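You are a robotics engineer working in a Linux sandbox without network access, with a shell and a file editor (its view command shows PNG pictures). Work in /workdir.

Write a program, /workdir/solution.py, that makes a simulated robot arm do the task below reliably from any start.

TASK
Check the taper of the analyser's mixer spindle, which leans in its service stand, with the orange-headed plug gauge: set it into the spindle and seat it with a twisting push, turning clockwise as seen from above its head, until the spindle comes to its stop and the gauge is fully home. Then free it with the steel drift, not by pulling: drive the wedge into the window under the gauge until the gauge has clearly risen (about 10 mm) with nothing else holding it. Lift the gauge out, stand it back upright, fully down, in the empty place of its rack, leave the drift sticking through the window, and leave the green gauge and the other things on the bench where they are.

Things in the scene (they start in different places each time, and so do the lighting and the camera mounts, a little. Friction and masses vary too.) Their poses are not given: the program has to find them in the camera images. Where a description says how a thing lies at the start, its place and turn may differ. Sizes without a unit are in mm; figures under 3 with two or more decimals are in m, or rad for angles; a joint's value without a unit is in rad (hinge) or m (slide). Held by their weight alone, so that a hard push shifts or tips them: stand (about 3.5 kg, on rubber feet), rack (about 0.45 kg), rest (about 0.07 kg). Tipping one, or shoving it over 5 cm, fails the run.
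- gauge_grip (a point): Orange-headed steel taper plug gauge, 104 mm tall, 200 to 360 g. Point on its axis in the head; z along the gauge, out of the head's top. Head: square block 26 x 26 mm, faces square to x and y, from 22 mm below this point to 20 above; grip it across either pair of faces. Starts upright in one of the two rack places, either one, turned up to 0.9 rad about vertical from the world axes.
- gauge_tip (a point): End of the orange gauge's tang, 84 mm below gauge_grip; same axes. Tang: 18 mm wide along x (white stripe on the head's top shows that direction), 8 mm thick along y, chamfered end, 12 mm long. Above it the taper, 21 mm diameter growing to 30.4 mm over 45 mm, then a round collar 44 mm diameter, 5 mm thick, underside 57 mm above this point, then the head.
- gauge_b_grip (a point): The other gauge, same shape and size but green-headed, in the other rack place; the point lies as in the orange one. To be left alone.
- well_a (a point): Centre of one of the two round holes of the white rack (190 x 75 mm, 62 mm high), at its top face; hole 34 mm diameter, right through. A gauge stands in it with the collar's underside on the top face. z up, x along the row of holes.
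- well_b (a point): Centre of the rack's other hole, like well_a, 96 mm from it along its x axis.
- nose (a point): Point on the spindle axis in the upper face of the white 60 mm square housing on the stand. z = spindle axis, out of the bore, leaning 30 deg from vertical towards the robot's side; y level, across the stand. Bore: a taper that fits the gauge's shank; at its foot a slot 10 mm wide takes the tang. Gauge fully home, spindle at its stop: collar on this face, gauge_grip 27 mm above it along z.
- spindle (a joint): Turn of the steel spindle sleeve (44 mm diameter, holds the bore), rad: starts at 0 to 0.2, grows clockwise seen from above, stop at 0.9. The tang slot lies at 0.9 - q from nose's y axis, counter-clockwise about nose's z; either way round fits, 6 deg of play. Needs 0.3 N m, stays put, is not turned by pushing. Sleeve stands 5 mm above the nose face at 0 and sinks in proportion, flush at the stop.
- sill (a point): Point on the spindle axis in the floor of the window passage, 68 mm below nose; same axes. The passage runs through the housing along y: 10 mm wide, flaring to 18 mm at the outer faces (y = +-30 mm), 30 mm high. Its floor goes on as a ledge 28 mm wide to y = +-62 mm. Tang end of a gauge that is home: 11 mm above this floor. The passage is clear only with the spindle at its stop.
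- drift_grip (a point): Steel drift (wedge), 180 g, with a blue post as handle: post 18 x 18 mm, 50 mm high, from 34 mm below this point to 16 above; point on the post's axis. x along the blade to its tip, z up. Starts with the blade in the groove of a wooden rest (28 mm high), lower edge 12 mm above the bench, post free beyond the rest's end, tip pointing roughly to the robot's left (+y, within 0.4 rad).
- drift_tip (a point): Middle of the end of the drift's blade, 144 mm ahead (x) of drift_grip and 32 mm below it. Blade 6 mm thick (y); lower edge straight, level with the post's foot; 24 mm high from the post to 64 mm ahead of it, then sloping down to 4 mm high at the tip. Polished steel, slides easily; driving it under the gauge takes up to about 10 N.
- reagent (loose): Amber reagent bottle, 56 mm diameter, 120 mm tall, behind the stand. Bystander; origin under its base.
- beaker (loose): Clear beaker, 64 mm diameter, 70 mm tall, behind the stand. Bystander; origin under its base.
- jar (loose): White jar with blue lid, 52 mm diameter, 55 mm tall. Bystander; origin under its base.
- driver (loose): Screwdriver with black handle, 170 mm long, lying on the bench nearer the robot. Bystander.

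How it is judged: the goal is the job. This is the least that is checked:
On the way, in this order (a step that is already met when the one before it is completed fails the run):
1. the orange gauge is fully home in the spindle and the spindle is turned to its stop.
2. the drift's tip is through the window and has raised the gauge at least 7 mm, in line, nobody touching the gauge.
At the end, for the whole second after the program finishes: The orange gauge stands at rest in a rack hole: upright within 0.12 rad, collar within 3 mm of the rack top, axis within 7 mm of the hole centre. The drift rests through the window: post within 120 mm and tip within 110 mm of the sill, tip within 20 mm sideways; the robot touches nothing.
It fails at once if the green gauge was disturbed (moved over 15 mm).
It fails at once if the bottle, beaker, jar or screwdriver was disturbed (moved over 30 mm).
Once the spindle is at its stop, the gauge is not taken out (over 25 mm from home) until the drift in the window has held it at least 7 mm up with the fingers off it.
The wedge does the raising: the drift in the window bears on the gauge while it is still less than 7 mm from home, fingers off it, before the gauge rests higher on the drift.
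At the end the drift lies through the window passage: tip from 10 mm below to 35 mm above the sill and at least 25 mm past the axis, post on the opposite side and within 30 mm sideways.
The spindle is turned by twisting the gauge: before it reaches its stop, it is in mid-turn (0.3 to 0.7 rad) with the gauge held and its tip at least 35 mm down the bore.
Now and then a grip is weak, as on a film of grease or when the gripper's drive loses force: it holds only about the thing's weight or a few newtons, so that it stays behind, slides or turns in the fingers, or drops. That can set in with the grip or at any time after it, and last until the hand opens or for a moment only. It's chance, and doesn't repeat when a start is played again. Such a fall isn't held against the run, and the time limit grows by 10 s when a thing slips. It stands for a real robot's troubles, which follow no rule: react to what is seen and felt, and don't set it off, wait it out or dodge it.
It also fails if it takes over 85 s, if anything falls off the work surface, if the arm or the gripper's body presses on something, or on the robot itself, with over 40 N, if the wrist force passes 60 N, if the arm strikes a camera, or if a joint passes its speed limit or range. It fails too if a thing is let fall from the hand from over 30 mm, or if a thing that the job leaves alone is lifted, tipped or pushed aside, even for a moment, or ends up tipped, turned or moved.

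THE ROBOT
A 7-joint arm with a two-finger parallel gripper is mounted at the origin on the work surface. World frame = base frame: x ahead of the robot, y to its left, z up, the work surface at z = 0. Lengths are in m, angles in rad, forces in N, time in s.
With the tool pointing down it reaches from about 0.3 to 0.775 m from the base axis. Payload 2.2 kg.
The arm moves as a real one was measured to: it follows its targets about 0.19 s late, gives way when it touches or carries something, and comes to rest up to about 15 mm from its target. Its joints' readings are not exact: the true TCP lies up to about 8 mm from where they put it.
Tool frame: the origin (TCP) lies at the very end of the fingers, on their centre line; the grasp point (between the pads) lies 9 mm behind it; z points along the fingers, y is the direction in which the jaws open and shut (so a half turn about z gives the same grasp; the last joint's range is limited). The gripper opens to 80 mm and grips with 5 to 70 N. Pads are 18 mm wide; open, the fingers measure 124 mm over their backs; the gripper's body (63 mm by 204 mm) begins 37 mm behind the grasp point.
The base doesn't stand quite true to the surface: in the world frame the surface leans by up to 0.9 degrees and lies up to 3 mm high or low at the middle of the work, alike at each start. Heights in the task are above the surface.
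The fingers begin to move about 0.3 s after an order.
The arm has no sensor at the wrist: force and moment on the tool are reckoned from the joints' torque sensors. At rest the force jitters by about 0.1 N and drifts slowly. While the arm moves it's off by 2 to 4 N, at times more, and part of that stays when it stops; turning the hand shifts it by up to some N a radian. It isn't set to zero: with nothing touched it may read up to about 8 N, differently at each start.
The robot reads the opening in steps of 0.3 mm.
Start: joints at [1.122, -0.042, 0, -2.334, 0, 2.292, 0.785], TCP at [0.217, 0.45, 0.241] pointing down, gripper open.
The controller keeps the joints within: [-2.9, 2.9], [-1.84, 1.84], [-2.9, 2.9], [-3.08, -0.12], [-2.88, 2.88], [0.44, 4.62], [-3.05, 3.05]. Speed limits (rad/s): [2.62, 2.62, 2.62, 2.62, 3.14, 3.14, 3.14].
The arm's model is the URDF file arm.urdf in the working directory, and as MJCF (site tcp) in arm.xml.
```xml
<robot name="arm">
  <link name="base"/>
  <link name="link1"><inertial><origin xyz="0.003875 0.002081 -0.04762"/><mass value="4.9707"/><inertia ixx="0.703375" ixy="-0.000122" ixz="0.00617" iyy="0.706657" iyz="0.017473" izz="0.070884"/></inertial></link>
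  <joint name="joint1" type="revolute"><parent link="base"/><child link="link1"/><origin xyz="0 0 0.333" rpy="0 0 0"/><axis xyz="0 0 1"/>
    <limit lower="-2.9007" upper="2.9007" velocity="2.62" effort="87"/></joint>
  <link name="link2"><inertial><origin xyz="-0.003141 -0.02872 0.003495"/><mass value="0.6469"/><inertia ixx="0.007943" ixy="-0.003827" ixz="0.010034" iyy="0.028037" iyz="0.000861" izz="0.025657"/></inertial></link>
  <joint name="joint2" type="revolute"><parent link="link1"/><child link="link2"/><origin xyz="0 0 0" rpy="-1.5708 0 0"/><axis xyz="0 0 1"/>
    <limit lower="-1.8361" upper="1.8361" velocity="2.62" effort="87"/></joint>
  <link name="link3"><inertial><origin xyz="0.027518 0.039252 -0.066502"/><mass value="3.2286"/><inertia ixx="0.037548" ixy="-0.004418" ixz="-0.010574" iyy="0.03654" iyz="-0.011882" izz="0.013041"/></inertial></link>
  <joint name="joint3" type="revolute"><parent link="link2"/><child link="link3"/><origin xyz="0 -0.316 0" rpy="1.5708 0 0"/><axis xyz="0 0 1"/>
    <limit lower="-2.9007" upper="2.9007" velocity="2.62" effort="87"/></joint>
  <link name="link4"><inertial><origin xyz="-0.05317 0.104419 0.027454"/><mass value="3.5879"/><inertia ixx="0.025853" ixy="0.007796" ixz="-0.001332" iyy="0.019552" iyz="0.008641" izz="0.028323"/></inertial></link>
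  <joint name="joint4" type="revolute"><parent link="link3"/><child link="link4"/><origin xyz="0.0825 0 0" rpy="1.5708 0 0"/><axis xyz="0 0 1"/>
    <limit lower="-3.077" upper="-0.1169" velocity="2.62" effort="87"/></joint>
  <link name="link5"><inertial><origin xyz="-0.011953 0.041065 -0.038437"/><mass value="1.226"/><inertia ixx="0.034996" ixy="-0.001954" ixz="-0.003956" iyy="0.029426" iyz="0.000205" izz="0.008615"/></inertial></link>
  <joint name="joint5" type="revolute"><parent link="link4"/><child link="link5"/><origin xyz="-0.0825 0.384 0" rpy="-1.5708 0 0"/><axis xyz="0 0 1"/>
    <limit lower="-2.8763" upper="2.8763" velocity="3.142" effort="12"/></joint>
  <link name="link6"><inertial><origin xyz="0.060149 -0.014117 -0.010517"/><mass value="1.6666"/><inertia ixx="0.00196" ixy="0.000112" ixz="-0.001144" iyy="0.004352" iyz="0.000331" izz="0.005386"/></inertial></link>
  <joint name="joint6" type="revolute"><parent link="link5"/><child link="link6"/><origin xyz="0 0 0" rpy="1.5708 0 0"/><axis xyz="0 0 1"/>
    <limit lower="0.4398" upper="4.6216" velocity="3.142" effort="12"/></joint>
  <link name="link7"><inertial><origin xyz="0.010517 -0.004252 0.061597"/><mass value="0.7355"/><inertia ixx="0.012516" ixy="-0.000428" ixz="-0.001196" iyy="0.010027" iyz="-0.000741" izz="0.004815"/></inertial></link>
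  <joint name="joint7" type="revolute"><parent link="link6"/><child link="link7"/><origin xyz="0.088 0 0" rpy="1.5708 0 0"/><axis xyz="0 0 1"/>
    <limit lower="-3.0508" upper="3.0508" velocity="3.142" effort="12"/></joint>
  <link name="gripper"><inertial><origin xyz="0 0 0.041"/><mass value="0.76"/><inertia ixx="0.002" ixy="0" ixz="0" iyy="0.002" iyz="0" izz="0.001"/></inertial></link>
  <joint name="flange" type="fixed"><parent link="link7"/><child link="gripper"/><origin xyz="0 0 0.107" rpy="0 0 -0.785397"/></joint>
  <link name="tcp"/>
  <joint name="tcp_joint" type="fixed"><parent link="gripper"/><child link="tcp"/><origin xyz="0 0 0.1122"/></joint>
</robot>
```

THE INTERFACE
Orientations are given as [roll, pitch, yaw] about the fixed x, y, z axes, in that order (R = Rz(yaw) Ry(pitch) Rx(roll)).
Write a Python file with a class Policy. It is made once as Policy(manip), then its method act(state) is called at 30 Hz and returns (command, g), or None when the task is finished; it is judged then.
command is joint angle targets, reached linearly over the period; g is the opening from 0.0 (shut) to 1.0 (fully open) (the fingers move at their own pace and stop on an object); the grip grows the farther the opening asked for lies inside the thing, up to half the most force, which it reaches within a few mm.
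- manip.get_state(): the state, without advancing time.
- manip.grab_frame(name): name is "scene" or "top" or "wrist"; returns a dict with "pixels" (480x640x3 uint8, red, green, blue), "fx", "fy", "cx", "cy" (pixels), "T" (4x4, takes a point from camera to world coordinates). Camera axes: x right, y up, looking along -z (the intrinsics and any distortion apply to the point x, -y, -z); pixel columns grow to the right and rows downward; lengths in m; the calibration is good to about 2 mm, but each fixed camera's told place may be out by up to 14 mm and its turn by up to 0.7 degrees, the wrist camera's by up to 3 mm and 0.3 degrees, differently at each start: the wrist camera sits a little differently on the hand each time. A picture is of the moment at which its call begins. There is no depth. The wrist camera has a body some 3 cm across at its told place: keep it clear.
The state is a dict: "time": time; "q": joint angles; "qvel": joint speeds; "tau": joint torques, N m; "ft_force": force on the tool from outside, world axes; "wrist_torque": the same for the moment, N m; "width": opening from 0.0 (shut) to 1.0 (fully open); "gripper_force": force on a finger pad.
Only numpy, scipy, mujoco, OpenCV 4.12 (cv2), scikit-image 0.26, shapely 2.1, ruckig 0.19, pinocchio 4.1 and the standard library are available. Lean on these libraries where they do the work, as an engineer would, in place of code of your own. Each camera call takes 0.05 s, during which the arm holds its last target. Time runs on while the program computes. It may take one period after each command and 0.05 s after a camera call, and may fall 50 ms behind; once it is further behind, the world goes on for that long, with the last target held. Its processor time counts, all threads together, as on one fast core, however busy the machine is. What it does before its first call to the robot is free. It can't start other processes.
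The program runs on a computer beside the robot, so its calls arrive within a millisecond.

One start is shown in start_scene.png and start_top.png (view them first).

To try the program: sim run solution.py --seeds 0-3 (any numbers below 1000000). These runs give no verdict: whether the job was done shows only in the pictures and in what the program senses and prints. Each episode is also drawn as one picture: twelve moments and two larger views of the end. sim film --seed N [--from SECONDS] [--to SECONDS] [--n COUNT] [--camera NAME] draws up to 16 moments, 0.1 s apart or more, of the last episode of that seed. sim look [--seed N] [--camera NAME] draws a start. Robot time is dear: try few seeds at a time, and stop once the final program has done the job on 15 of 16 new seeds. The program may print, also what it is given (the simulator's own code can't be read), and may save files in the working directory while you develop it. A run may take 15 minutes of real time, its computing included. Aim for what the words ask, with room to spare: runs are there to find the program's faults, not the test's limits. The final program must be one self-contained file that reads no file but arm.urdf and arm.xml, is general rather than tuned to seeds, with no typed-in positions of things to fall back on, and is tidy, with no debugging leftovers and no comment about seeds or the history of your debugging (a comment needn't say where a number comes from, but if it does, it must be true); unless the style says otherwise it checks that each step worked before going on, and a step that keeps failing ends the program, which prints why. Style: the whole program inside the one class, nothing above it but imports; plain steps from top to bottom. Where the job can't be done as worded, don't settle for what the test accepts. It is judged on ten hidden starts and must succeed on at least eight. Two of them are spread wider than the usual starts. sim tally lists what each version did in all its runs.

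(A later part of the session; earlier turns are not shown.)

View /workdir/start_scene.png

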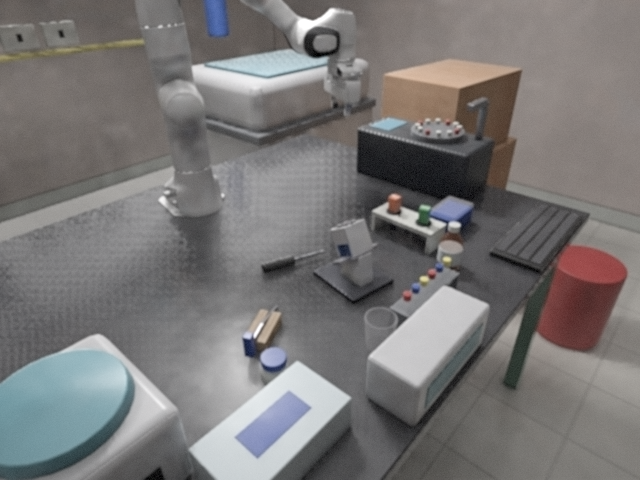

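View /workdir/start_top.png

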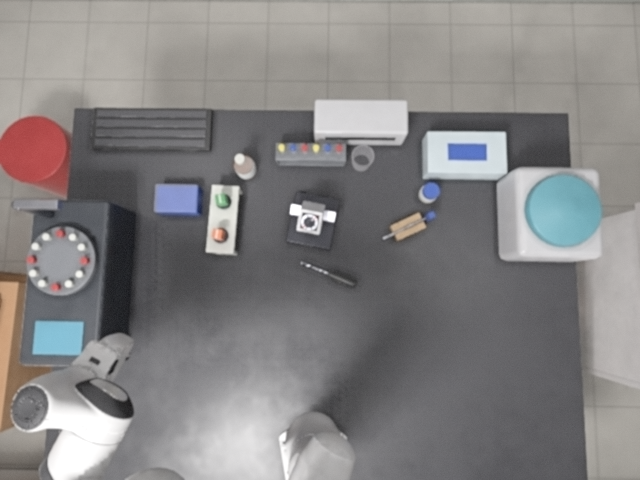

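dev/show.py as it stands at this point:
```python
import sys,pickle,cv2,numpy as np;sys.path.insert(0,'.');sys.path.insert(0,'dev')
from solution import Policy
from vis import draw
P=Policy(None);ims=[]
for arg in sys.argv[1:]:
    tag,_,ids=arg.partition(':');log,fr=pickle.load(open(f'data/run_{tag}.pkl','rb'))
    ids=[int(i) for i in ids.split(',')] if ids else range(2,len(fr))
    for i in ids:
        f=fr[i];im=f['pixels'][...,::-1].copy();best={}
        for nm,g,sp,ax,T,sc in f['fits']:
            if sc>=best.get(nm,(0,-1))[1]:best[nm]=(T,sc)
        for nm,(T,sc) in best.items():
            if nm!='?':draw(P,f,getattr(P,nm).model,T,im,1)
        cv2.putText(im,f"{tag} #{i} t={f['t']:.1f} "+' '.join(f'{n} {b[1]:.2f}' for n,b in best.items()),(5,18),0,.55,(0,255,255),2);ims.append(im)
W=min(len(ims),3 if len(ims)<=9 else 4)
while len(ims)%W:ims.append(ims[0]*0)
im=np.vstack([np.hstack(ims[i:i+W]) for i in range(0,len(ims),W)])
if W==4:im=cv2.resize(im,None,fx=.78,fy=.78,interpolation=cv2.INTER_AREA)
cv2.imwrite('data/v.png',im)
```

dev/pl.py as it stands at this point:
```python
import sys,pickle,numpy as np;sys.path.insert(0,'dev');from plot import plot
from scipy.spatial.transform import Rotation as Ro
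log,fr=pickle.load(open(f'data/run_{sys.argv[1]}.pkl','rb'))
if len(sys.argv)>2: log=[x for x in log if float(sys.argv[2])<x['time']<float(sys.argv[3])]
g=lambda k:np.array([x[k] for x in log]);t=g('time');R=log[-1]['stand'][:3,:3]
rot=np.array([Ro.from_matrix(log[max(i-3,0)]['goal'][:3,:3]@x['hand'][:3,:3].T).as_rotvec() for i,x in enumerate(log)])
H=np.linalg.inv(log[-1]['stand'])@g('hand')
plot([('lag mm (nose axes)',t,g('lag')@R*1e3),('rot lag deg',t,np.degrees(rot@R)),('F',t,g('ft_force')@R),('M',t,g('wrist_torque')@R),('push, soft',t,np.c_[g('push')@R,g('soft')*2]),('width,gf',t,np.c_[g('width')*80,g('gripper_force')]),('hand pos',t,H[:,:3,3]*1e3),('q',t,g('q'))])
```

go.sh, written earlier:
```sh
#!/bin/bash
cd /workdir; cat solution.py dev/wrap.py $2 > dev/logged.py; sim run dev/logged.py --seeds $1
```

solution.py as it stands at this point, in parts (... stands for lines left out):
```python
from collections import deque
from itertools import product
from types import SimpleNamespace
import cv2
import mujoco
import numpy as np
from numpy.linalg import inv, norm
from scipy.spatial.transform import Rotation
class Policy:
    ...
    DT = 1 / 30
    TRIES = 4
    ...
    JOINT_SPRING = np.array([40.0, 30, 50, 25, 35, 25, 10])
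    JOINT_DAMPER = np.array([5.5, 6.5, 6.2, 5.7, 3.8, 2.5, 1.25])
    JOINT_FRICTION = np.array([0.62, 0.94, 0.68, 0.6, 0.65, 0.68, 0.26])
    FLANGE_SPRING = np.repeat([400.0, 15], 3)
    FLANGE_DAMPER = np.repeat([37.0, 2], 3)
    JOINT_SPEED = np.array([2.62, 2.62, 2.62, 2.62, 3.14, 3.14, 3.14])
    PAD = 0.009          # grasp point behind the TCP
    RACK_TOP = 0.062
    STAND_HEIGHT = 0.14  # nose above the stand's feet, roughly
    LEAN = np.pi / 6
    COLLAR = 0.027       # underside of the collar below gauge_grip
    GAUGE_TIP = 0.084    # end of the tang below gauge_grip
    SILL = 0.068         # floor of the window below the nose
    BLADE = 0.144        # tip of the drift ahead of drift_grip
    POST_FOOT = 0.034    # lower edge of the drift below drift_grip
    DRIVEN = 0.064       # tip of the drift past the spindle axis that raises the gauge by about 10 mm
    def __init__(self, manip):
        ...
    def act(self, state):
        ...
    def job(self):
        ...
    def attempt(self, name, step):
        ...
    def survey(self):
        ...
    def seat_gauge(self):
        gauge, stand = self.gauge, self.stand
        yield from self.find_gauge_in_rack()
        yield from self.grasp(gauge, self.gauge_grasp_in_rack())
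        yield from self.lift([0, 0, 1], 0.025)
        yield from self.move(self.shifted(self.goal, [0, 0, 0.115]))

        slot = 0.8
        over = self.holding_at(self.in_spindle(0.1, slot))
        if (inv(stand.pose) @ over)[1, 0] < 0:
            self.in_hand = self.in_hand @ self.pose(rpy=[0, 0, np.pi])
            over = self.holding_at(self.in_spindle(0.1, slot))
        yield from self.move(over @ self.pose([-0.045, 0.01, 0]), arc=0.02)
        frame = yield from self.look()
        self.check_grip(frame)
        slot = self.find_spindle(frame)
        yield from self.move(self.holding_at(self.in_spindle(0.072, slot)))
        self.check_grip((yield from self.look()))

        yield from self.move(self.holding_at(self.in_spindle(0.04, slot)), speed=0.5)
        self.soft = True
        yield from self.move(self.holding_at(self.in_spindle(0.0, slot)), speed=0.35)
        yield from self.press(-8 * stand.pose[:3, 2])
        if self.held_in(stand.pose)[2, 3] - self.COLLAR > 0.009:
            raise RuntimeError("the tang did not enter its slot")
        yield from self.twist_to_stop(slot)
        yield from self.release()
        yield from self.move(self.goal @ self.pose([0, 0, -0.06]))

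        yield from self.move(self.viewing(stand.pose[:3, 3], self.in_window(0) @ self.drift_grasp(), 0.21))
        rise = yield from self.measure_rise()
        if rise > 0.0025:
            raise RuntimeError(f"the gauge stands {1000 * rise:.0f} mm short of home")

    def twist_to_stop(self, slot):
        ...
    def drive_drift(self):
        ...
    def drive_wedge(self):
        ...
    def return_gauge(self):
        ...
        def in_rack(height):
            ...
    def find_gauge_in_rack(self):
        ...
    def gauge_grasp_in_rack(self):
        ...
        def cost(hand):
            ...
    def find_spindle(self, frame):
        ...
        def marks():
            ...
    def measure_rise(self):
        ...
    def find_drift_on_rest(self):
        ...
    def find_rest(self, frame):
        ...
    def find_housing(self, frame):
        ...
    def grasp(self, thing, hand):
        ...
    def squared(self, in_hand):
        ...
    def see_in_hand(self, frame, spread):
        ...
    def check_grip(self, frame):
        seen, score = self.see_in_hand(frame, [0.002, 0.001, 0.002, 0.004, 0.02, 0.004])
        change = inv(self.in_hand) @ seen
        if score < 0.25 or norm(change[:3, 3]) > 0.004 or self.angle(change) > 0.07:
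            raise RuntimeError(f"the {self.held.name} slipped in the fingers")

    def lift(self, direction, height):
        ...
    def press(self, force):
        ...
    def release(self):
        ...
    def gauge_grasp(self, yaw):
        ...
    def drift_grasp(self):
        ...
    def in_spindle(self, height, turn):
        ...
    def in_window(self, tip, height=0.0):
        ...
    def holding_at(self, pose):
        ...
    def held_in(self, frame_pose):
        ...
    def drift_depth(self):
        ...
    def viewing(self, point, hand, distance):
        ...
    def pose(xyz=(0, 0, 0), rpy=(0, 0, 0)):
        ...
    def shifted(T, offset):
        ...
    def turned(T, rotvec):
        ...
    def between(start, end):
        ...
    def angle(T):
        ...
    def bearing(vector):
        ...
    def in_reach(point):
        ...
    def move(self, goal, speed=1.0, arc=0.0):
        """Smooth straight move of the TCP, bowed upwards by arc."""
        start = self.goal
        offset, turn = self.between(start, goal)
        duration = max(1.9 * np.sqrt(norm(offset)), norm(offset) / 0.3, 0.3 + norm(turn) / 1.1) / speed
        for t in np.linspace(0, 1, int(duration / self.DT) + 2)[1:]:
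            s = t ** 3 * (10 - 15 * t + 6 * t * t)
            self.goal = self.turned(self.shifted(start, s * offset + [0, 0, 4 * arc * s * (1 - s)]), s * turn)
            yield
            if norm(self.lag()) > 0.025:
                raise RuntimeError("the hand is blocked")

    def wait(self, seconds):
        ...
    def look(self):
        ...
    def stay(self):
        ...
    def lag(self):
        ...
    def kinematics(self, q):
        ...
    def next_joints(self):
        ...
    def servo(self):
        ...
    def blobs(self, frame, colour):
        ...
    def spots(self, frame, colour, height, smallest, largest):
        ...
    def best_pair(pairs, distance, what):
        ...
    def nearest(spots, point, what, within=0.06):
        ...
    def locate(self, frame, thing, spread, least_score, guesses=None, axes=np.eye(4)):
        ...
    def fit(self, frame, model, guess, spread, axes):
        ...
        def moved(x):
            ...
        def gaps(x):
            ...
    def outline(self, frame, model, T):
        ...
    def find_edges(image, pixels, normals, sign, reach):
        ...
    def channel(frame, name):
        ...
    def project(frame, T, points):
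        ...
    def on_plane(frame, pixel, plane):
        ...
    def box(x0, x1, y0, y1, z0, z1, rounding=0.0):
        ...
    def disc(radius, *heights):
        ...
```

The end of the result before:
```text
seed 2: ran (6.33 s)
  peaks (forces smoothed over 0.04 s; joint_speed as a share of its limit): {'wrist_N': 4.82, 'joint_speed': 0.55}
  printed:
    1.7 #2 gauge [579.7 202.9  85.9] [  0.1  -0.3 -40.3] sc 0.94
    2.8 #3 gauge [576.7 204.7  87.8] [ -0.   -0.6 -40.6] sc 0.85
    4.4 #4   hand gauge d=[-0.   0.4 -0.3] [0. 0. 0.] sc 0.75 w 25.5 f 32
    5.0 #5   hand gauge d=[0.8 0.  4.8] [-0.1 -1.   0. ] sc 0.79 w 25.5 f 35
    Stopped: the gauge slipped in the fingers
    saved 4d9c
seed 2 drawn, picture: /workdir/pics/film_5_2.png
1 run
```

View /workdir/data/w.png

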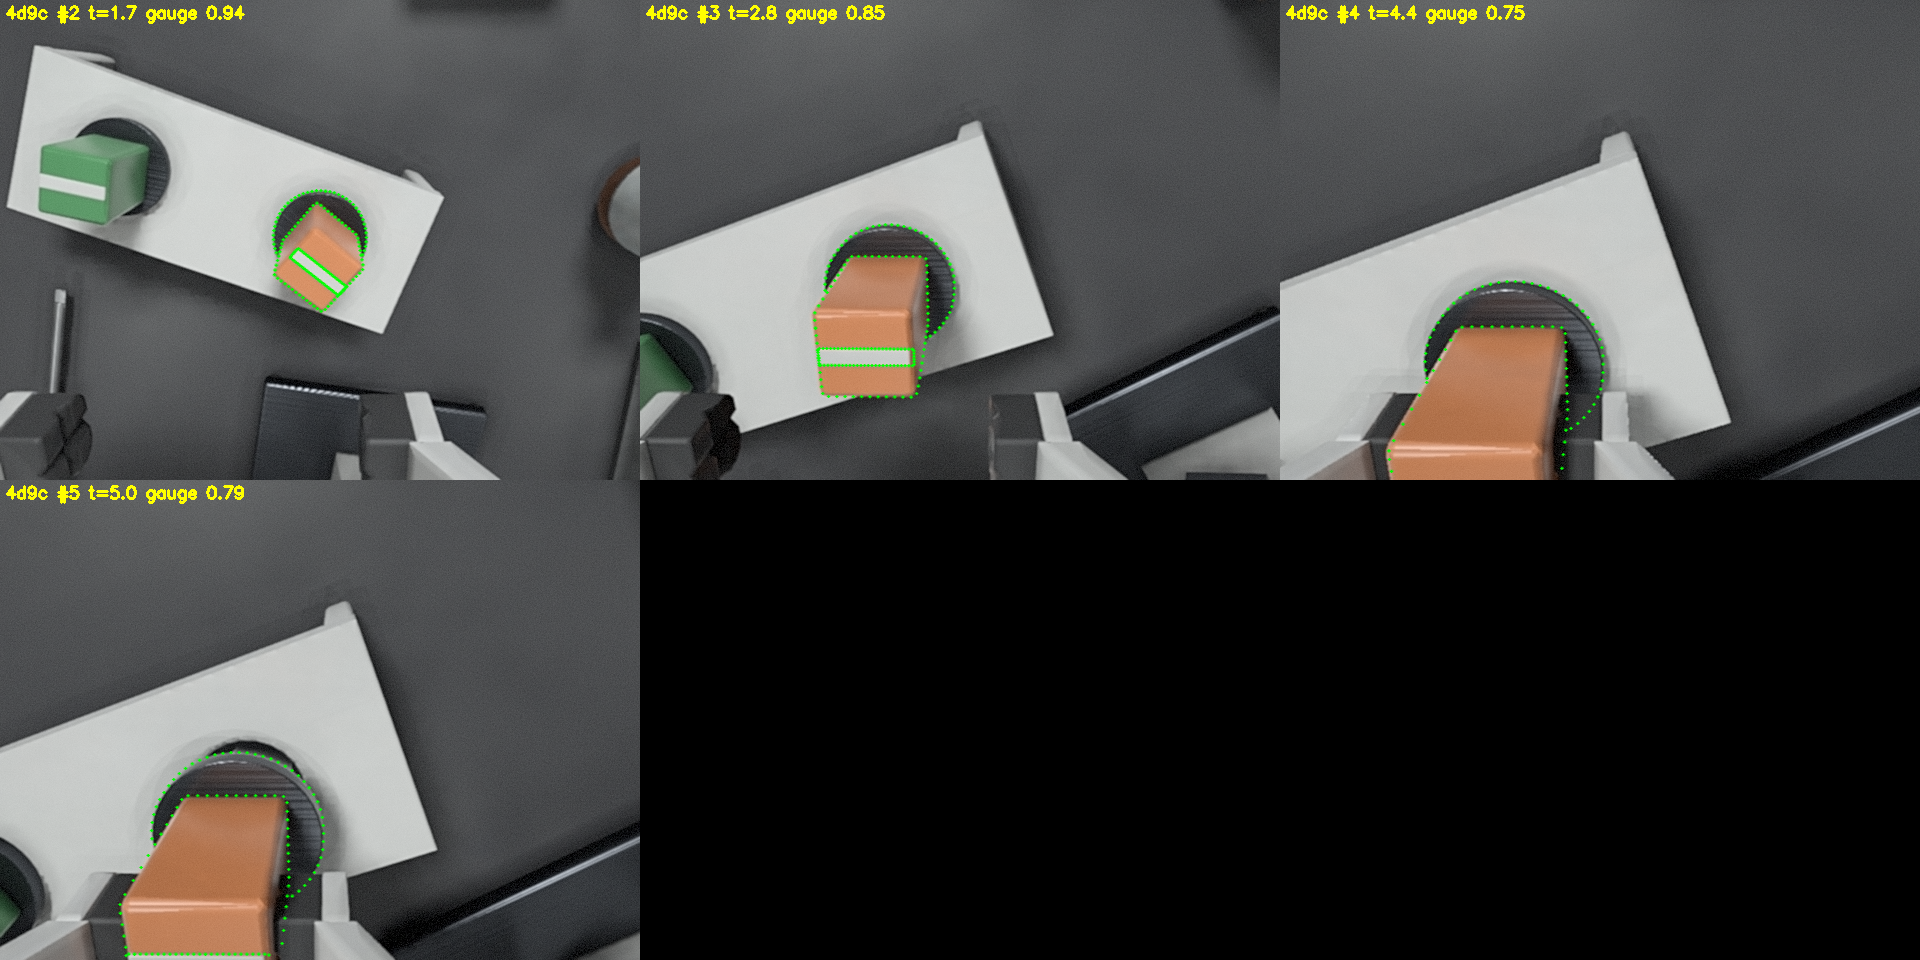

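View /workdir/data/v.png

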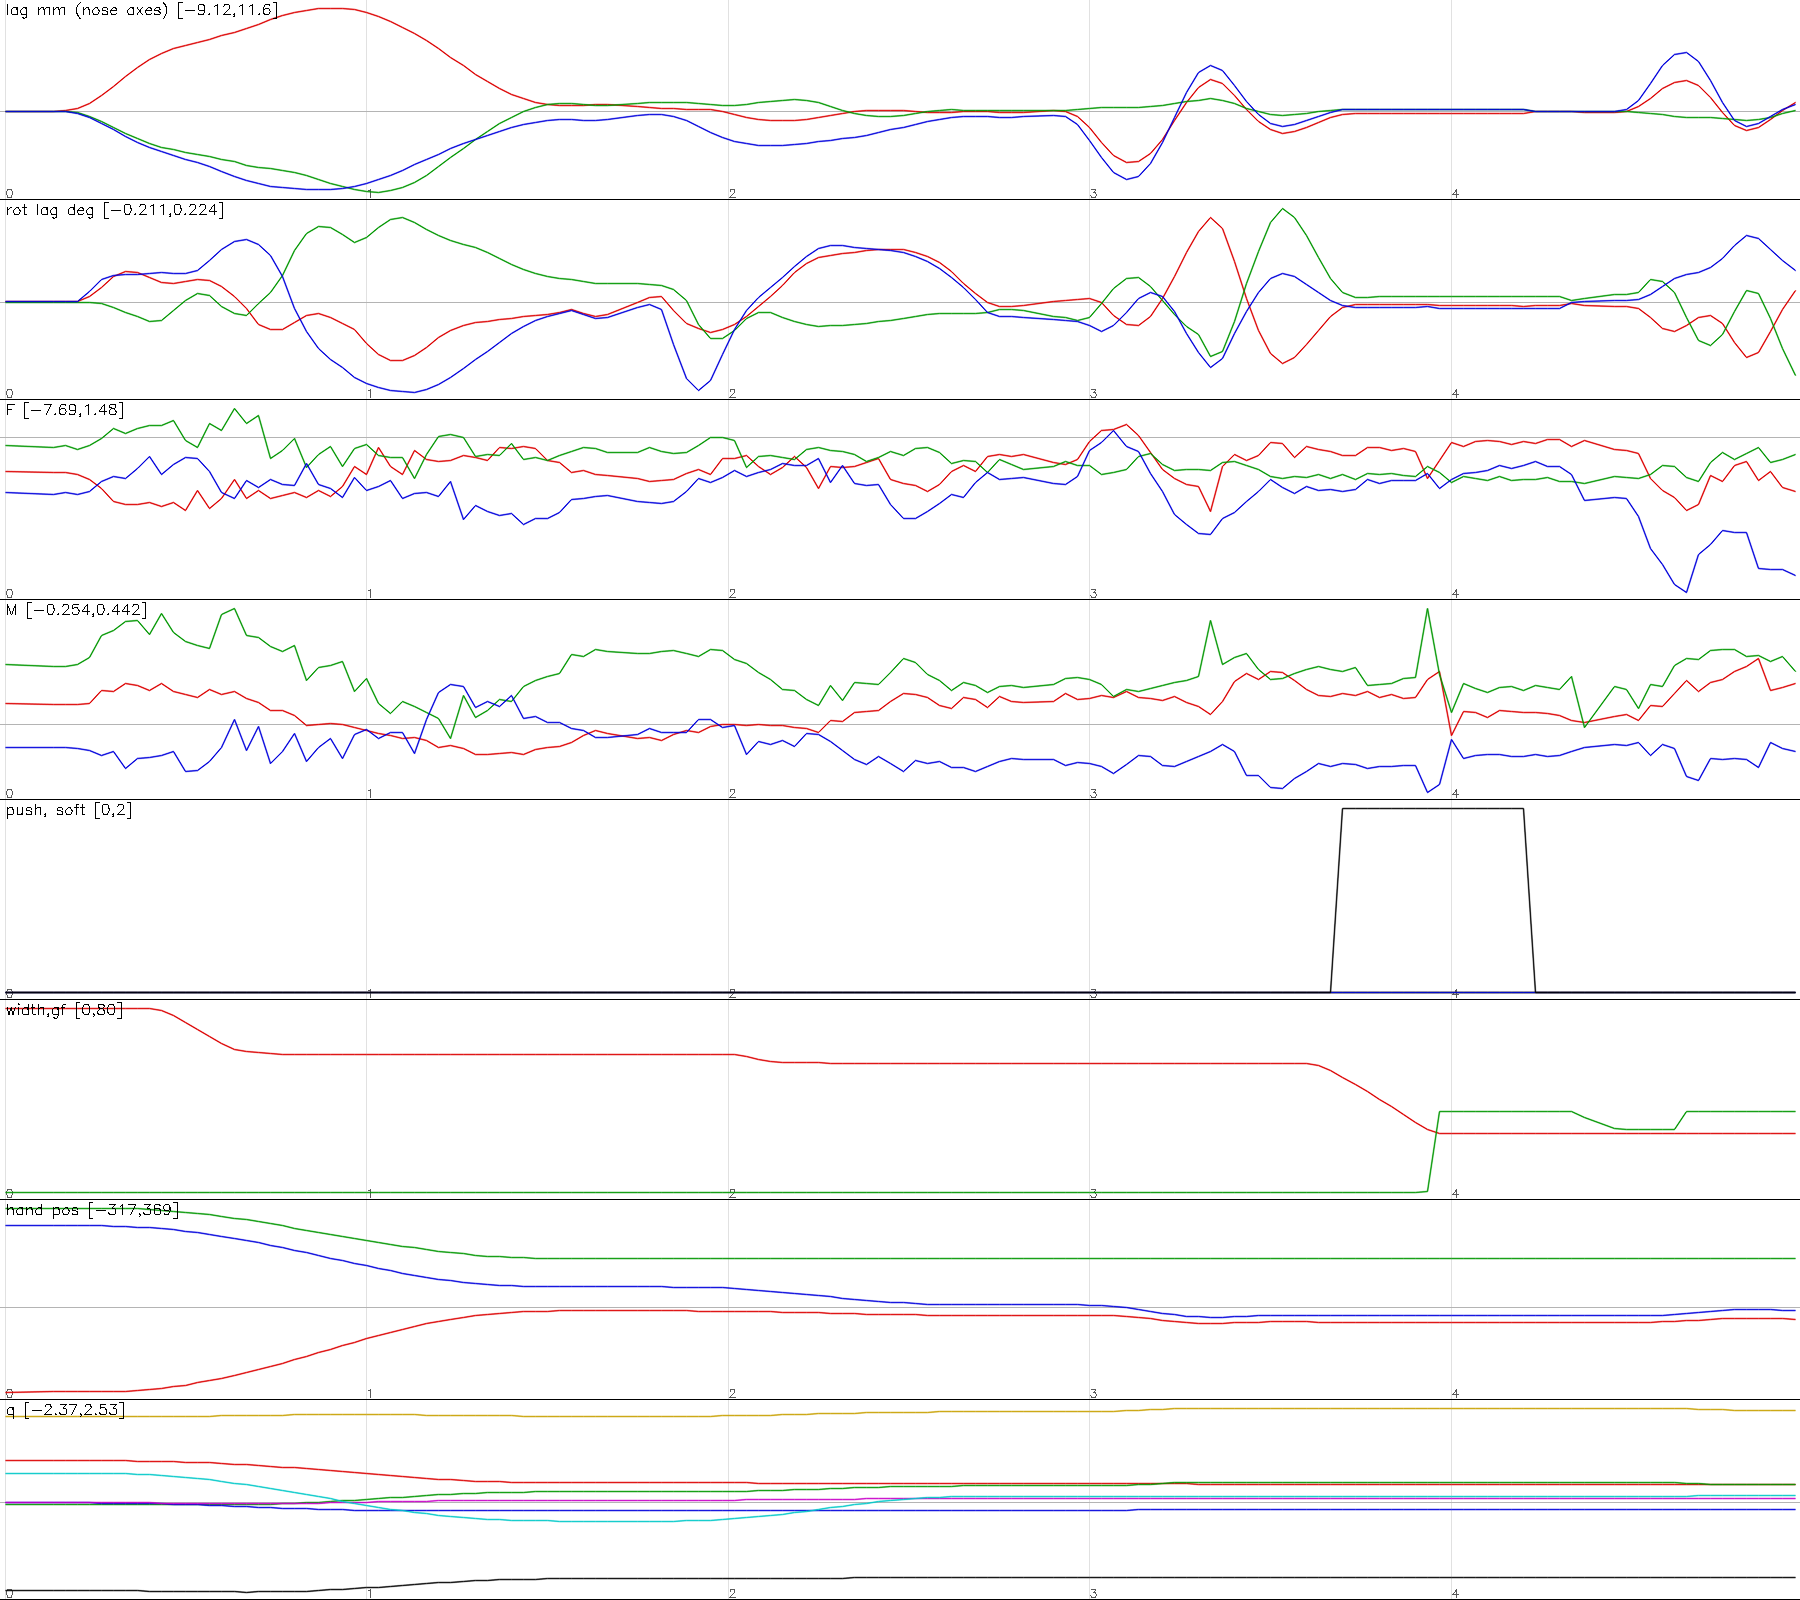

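```bash
cd /workdir; python3 - <<'E'
s=open('solution.py').read()
s=s.replace('''        if score < 0.25 or norm(change[:3, 3]) > 0.004 or self.angle(change) > 0.07:
            raise RuntimeError(f"the {self.held.name} slipped in the fingers")
''','''        if score < 0.4:
            raise RuntimeError(f"the {self.held.name} slipped in the fingers")
        if norm(change[:3, 3]) > 0.003 or self.angle(change) > 0.04:
            self.in_hand = seen
''').replace("1.9 * np.sqrt","2.6 * np.sqrt").replace("speed=0.5","speed=0.7").replace("speed=0.35","speed=0.5").replace("speed=0.4","speed=0.55")
open('solution.py','w').write(s)
E
sed -i 's/lag=s.lag()/lag=s.kinematics(s.path[-4])[0][:3,3]-s.hand[:3,3]/' dev/wrap.py
dev/go.sh 2; python3 dev/show.py 4d9c; cp data/v.png data/w.png; python3 dev/pl.py 4d9c
```

View /workdir/data/w.png

View /workdir/data/v.png

```text
seed 2: ran (17.37 s)
  peaks (forces smoothed over 0.04 s; joint_speed as a share of its limit): {'wrist_N': 8.52, 'joint_speed': 0.69}
  printed:
    1.9 #2 gauge [579.7 202.9  85.8] [  0.1  -0.3 -40.4] sc 0.94
    3.1 #3 gauge [576.7 204.7  87.7] [ -0.1  -0.6 -40.7] sc 0.85
    4.8 #4   hand gauge d=[ 0.   0.4 -0.5] [-0. -0.  0.] sc 0.78 w 25.5 f 35
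    5.4 #5   hand gauge d=[ 0.7  0.1 -0.4] [-0.  -0.7 -0. ] sc 0.67 w 25.5 f 35
    7.8 #6   hand gauge d=[-0.3 -0.9  1.6] [-0.  -0.7  0. ] sc 0.65 w 25.5 f 35
    7.8 #6 stand [574.2  22.  141.7] [ -1.2 -30.5  -8.5] sc 0.97
    8.6 #7   hand gauge d=[ 0.1 -0.6  1. ] [-0.  -1.1 -0. ] sc 0.68 w 25.5 f 35
    Stopped: the hand is blocked
    saved 4d9c
seed 2 drawn, picture: /workdir/pics/film_6_2.png
1 run
```

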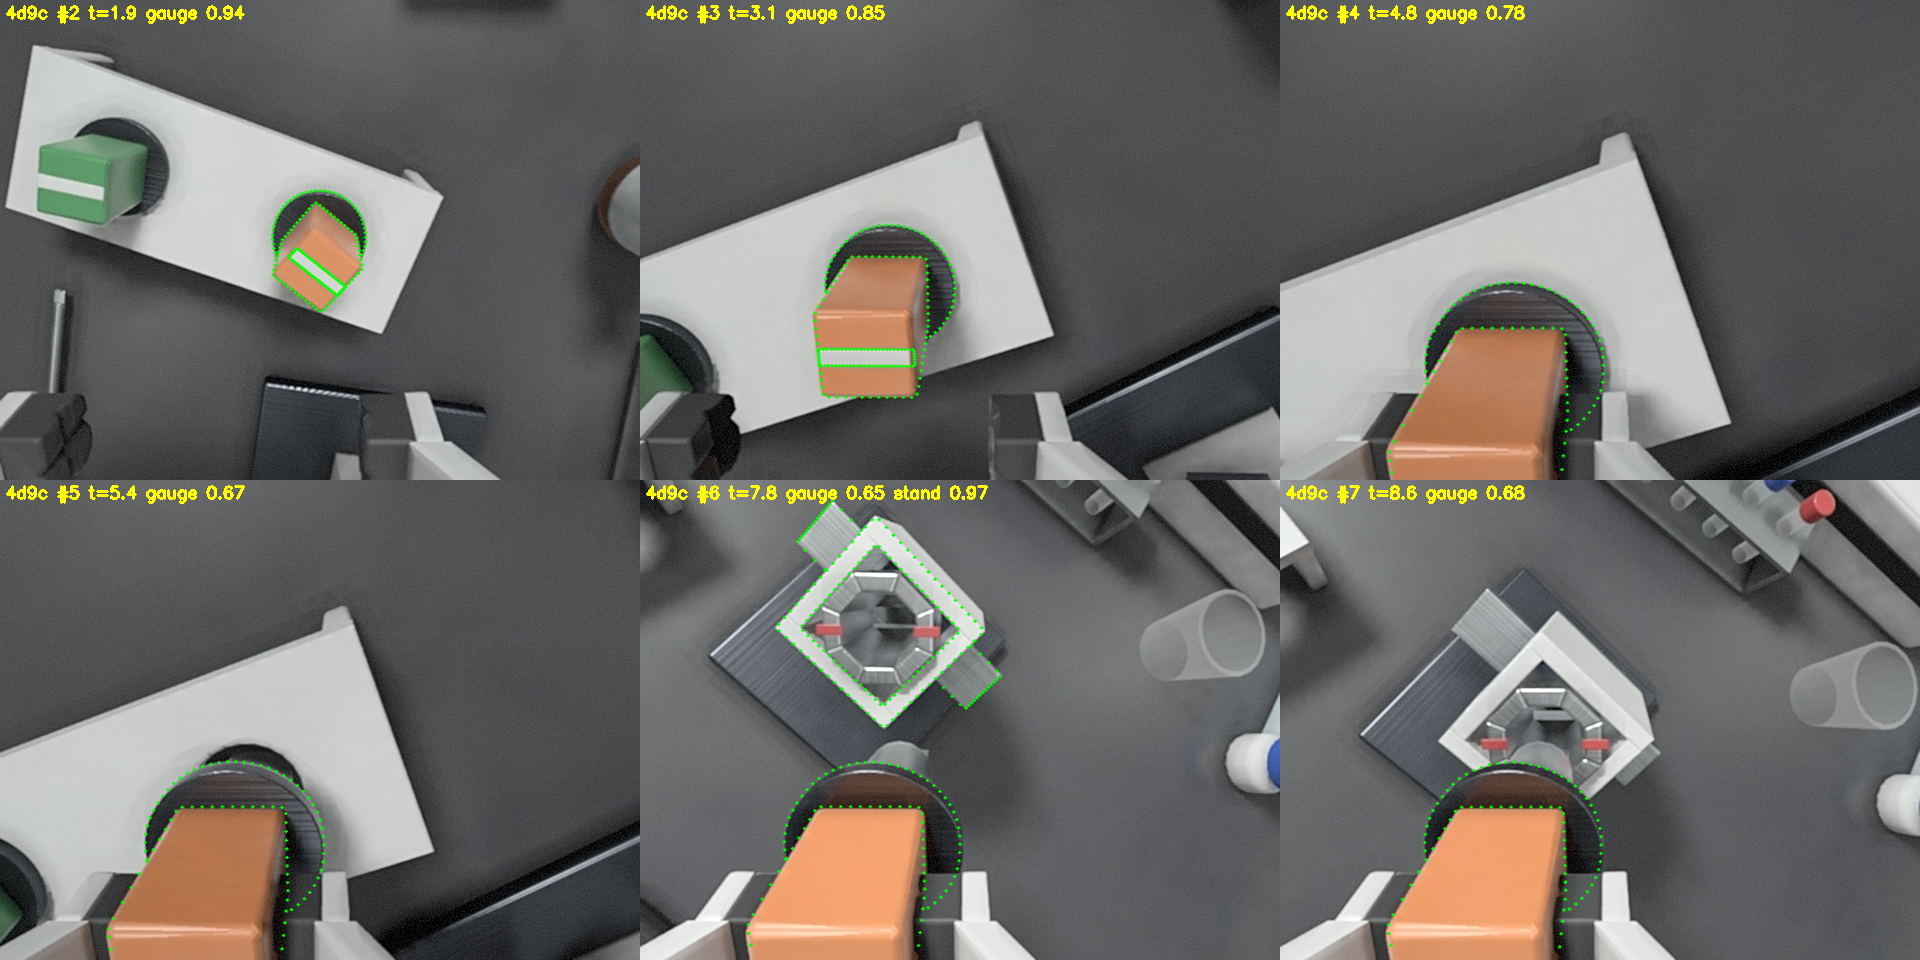

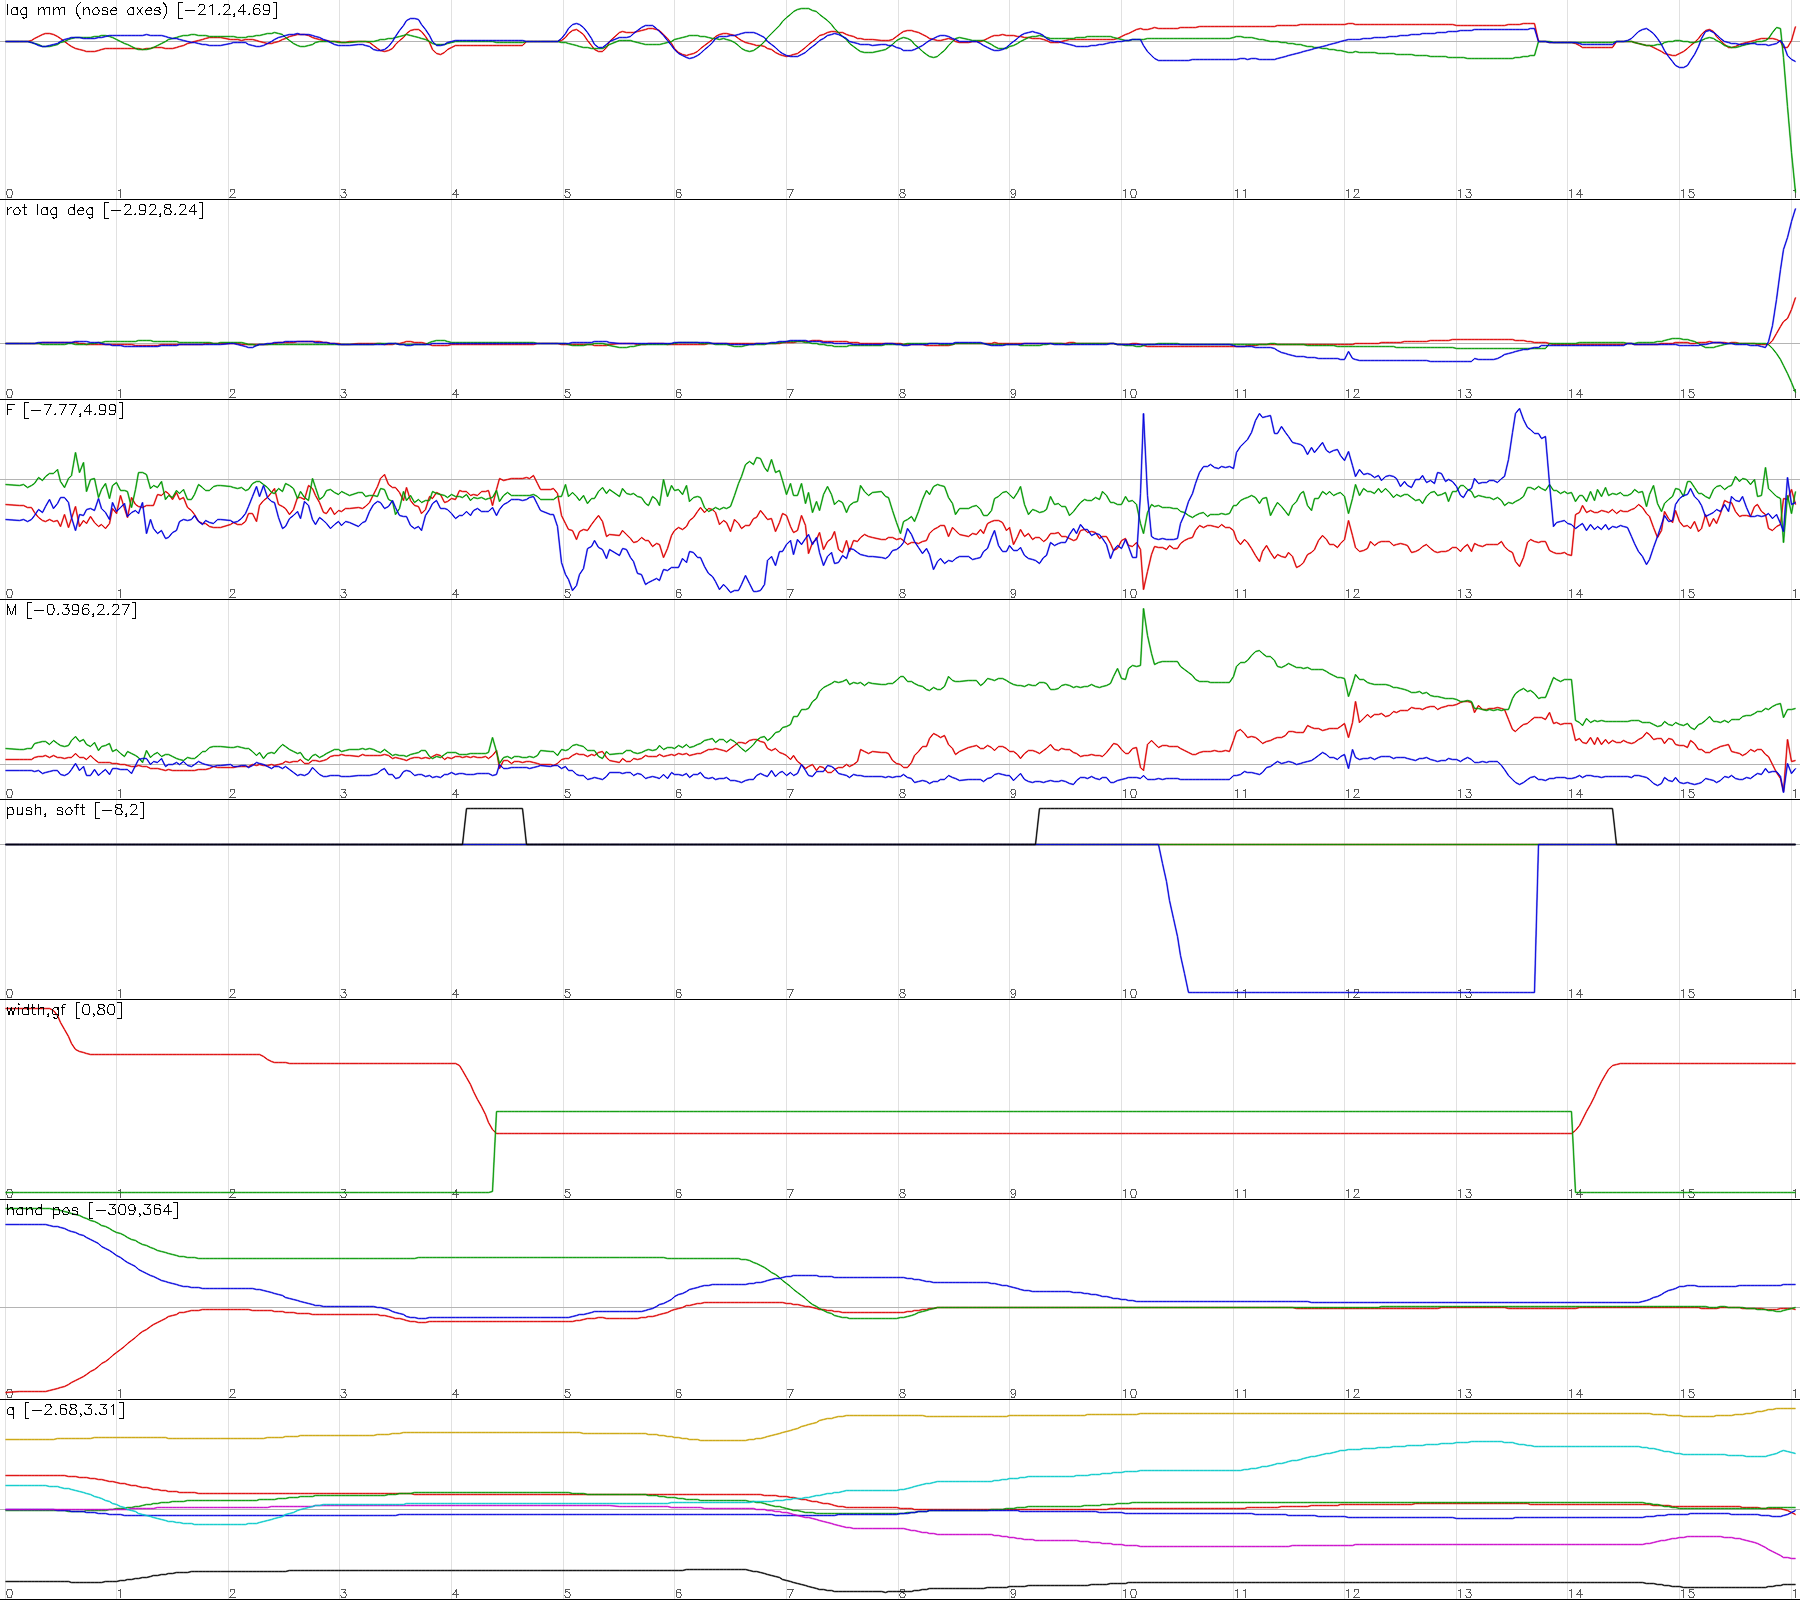

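```bash
cd /workdir; cat > dev/tw.py <<'E'
import sys,pickle,numpy as np
log,fr=pickle.load(open(f'data/run_{sys.argv[1]}.pkl','rb'))
for x in log[::2]:
    if float(sys.argv[2])<x['time']<float(sys.argv[3]):
        G=np.linalg.inv(x['stand'])@x['hand']@x['inh'];R=x['stand'][:3,:3]
        print(f"{x['time']:.2f} turn {np.arctan2(G[1,0],G[0,0])-np.pi/2:.3f} xyz {np.round(G[:3,3]*1e3,2)} M {x['wrist_torque']@R[:,2]:.2f} tau7 {x['tau'][6]:.2f} F {np.round(x['ft_force']@R,1)} w {x['width']*80:.1f} {x['gripper_force']:.1f}")
E
python3 dev/tw.py 4d9c 10.7 14; sim film --seed 2 --from 10.6 --to 15.2 --n 12 --camera wrist
```

```text
10.73 turn 0.784 xyz [-2.04 -0.49 29.53] M -0.21 tau7 -0.06 F [-3.3 -2.2  1. ] w 25.5 34.9
10.80 turn 0.784 xyz [-2.04 -0.49 29.54] M -0.22 tau7 -0.12 F [-3.1 -2.4  1. ] w 25.5 34.9
10.87 turn 0.784 xyz [-2.04 -0.49 29.53] M -0.22 tau7 -0.13 F [-3.3 -2.4  0.8] w 25.5 34.9
10.93 turn 0.784 xyz [-2.04 -0.49 29.53] M -0.22 tau7 -0.15 F [-3.3 -2.4  0.9] w 25.5 34.9
11.00 turn 0.783 xyz [-2.03 -0.56 29.53] M -0.16 tau7 0.41 F [-3.5 -1.8  0.8] w 25.5 34.9
11.07 turn 0.770 xyz [-2.06 -0.68 29.47] M -0.14 tau7 0.28 F [-4.4 -1.4  2.3] w 25.5 34.9
11.13 turn 0.747 xyz [-2.08 -0.55 29.49] M -0.11 tau7 0.32 F [-4.3 -1.2  2.8] w 25.5 34.9
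11.20 turn 0.712 xyz [-2.07 -0.42 29.48] M -0.13 tau7 0.37 F [-5.2 -1.2  4.1] w 25.5 34.9
11.27 turn 0.667 xyz [-2.11 -0.22 29.5 ] M -0.11 tau7 0.33 F [-5.  -1.3  4.3] w 25.5 34.9
11.33 turn 0.614 xyz [-2.12 -0.05 29.5 ] M -0.03 tau7 0.26 F [-5.  -2.5  4.5] w 25.5 34.9
11.40 turn 0.564 xyz [-2.18  0.07 29.4 ] M 0.04 tau7 0.50 F [-5.2 -1.5  3.2] w 25.5 35.0
11.47 turn 0.514 xyz [-2.23  0.21 29.12] M 0.03 tau7 0.42 F [-5.4 -2.2  3.3] w 25.5 35.0
11.53 turn 0.463 xyz [-2.27  0.36 28.84] M 0.03 tau7 0.40 F [-5.3 -1.8  2.6] w 25.5 35.0
11.60 turn 0.410 xyz [-2.3   0.5  28.56] M 0.02 tau7 0.37 F [-5.9 -0.9  2.5] w 25.5 35.0
11.67 turn 0.358 xyz [-2.33  0.65 28.29] M 0.05 tau7 0.47 F [-5.1 -1.8  1.7] w 25.5 35.0
11.73 turn 0.305 xyz [-2.36  0.8  28.  ] M 0.09 tau7 0.41 F [-4.8 -1.3  1.9] w 25.5 35.0
11.80 turn 0.252 xyz [-2.37  0.95 27.72] M 0.17 tau7 0.46 F [-3.9 -0.8  2.6] w 25.5 35.0
11.87 turn 0.199 xyz [-2.39  1.11 27.43] M 0.10 tau7 0.50 F [-4.5 -0.8  1.9] w 25.5 35.0
11.93 turn 0.146 xyz [-2.39  1.26 27.15] M 0.08 tau7 0.43 F [-4.7 -0.9  2.1] w 25.5 35.0
12.00 turn 0.093 xyz [-2.39  1.42 26.87] M 0.14 tau7 0.59 F [-4.1 -1.1  1.3] w 25.5 35.0
12.07 turn 0.076 xyz [-2.42  1.5  26.76] M 0.22 tau7 0.96 F [-3.8 -1.3  1. ] w 25.5 35.0
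12.13 turn 0.061 xyz [-2.35  1.52 26.69] M 0.08 tau7 0.41 F [-5.  -1.1  0.7] w 25.5 35.0
12.20 turn 0.044 xyz [-2.36  1.55 26.61] M 0.09 tau7 0.42 F [-4.7 -0.8  0.4] w 25.5 35.0
12.27 turn 0.028 xyz [-2.36  1.62 26.52] M 0.07 tau7 0.37 F [-4.6 -1.   0.1] w 25.5 35.0
12.33 turn 0.011 xyz [-2.36  1.69 26.44] M 0.12 tau7 0.41 F [-4.2 -0.9 -0. ] w 25.5 35.0
12.40 turn -0.005 xyz [-2.35  1.75 26.35] M 0.11 tau7 0.44 F [-4.3 -0.9  0.3] w 25.5 35.0
12.47 turn -0.022 xyz [-2.35  1.81 26.27] M 0.10 tau7 0.48 F [-4.5 -1.   0.1] w 25.5 35.0
12.53 turn -0.039 xyz [-2.34  1.87 26.18] M 0.11 tau7 0.48 F [-4.5 -1.  -0.1] w 25.5 35.0
12.60 turn -0.055 xyz [-2.33  1.93 26.09] M 0.07 tau7 0.40 F [-5.1 -1.2 -0.5] w 25.5 35.0
12.67 turn -0.072 xyz [-2.32  1.99 26.01] M 0.09 tau7 0.45 F [-4.8 -1.4  0. ] w 25.5 35.0
12.73 turn -0.088 xyz [-2.31  2.06 25.92] M 0.10 tau7 0.46 F [-4.5 -1.2 -0.1] w 25.5 35.0
12.80 turn -0.105 xyz [-2.3   2.12 25.84] M 0.06 tau7 0.46 F [-4.9 -0.8 -0.3] w 25.5 35.0
12.87 turn -0.121 xyz [-2.29  2.18 25.75] M 0.06 tau7 0.47 F [-4.9 -1.   0.5] w 25.5 35.0
12.93 turn -0.138 xyz [-2.28  2.24 25.67] M 0.09 tau7 0.40 F [-4.9 -1.5  0. ] w 25.5 35.0
13.00 turn -0.154 xyz [-2.26  2.31 25.58] M 0.07 tau7 0.45 F [-4.7 -0.8 -0.5] w 25.5 35.0
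13.07 turn -0.171 xyz [-2.24  2.37 25.49] M 0.08 tau7 0.45 F [-4.7 -0.4 -1.2] w 25.5 35.0
13.13 turn -0.188 xyz [-2.22  2.43 25.41] M 0.08 tau7 0.45 F [-4.9 -0.8 -0.6] w 25.5 35.0
13.20 turn -0.190 xyz [-2.25  2.48 25.38] M 0.04 tau7 0.14 F [-4.6 -1.1 -0.2] w 25.5 35.0
13.27 turn -0.190 xyz [-2.26  2.48 25.38] M 0.03 tau7 0.06 F [-4.4 -1.2 -0.1] w 25.5 34.9
13.33 turn -0.190 xyz [-2.25  2.48 25.38] M 0.04 tau7 0.10 F [-4.5 -1.3 -0.1] w 25.5 34.9
13.40 turn -0.189 xyz [-2.25  2.48 25.38] M -0.01 tau7 -0.49 F [-4.2 -1.4  0.1] w 25.5 34.9
13.47 turn -0.171 xyz [-2.29  2.48 25.36] M -0.15 tau7 -0.64 F [-4.9 -1.5  1.4] w 25.5 34.9
13.53 turn -0.133 xyz [-2.33  2.37 25.31] M -0.25 tau7 -0.64 F [-5.7 -1.5  4.6] w 25.5 34.9
13.60 turn -0.089 xyz [-2.42  2.18 25.28] M -0.26 tau7 -0.52 F [-5.4 -1.1  4.2] w 25.5 34.9
13.67 turn -0.050 xyz [-2.51  2.01 25.26] M -0.18 tau7 -0.38 F [-4.1 -0.5  3.5] w 25.5 34.9
13.73 turn -0.031 xyz [-2.56  1.91 25.25] M -0.21 tau7 -0.38 F [-4.3 -0.5  3.2] w 25.5 34.9
13.80 turn -0.028 xyz [-2.57  1.91 25.25] M -0.23 tau7 -0.20 F [-4.3 -0.7  3. ] w 25.5 34.9
13.87 turn -0.028 xyz [-2.37  2.04 25.46] M -0.19 tau7 -0.13 F [-5.1 -0.7 -3.2] w 25.5 34.9
13.93 turn -0.028 xyz [-2.37  2.05 25.47] M -0.19 tau7 -0.09 F [-5.1 -0.9 -2.9] w 25.5 34.9
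picture: /workdir/pics/part_0_2.png
```

View /workdir/pics/part_0_2.png

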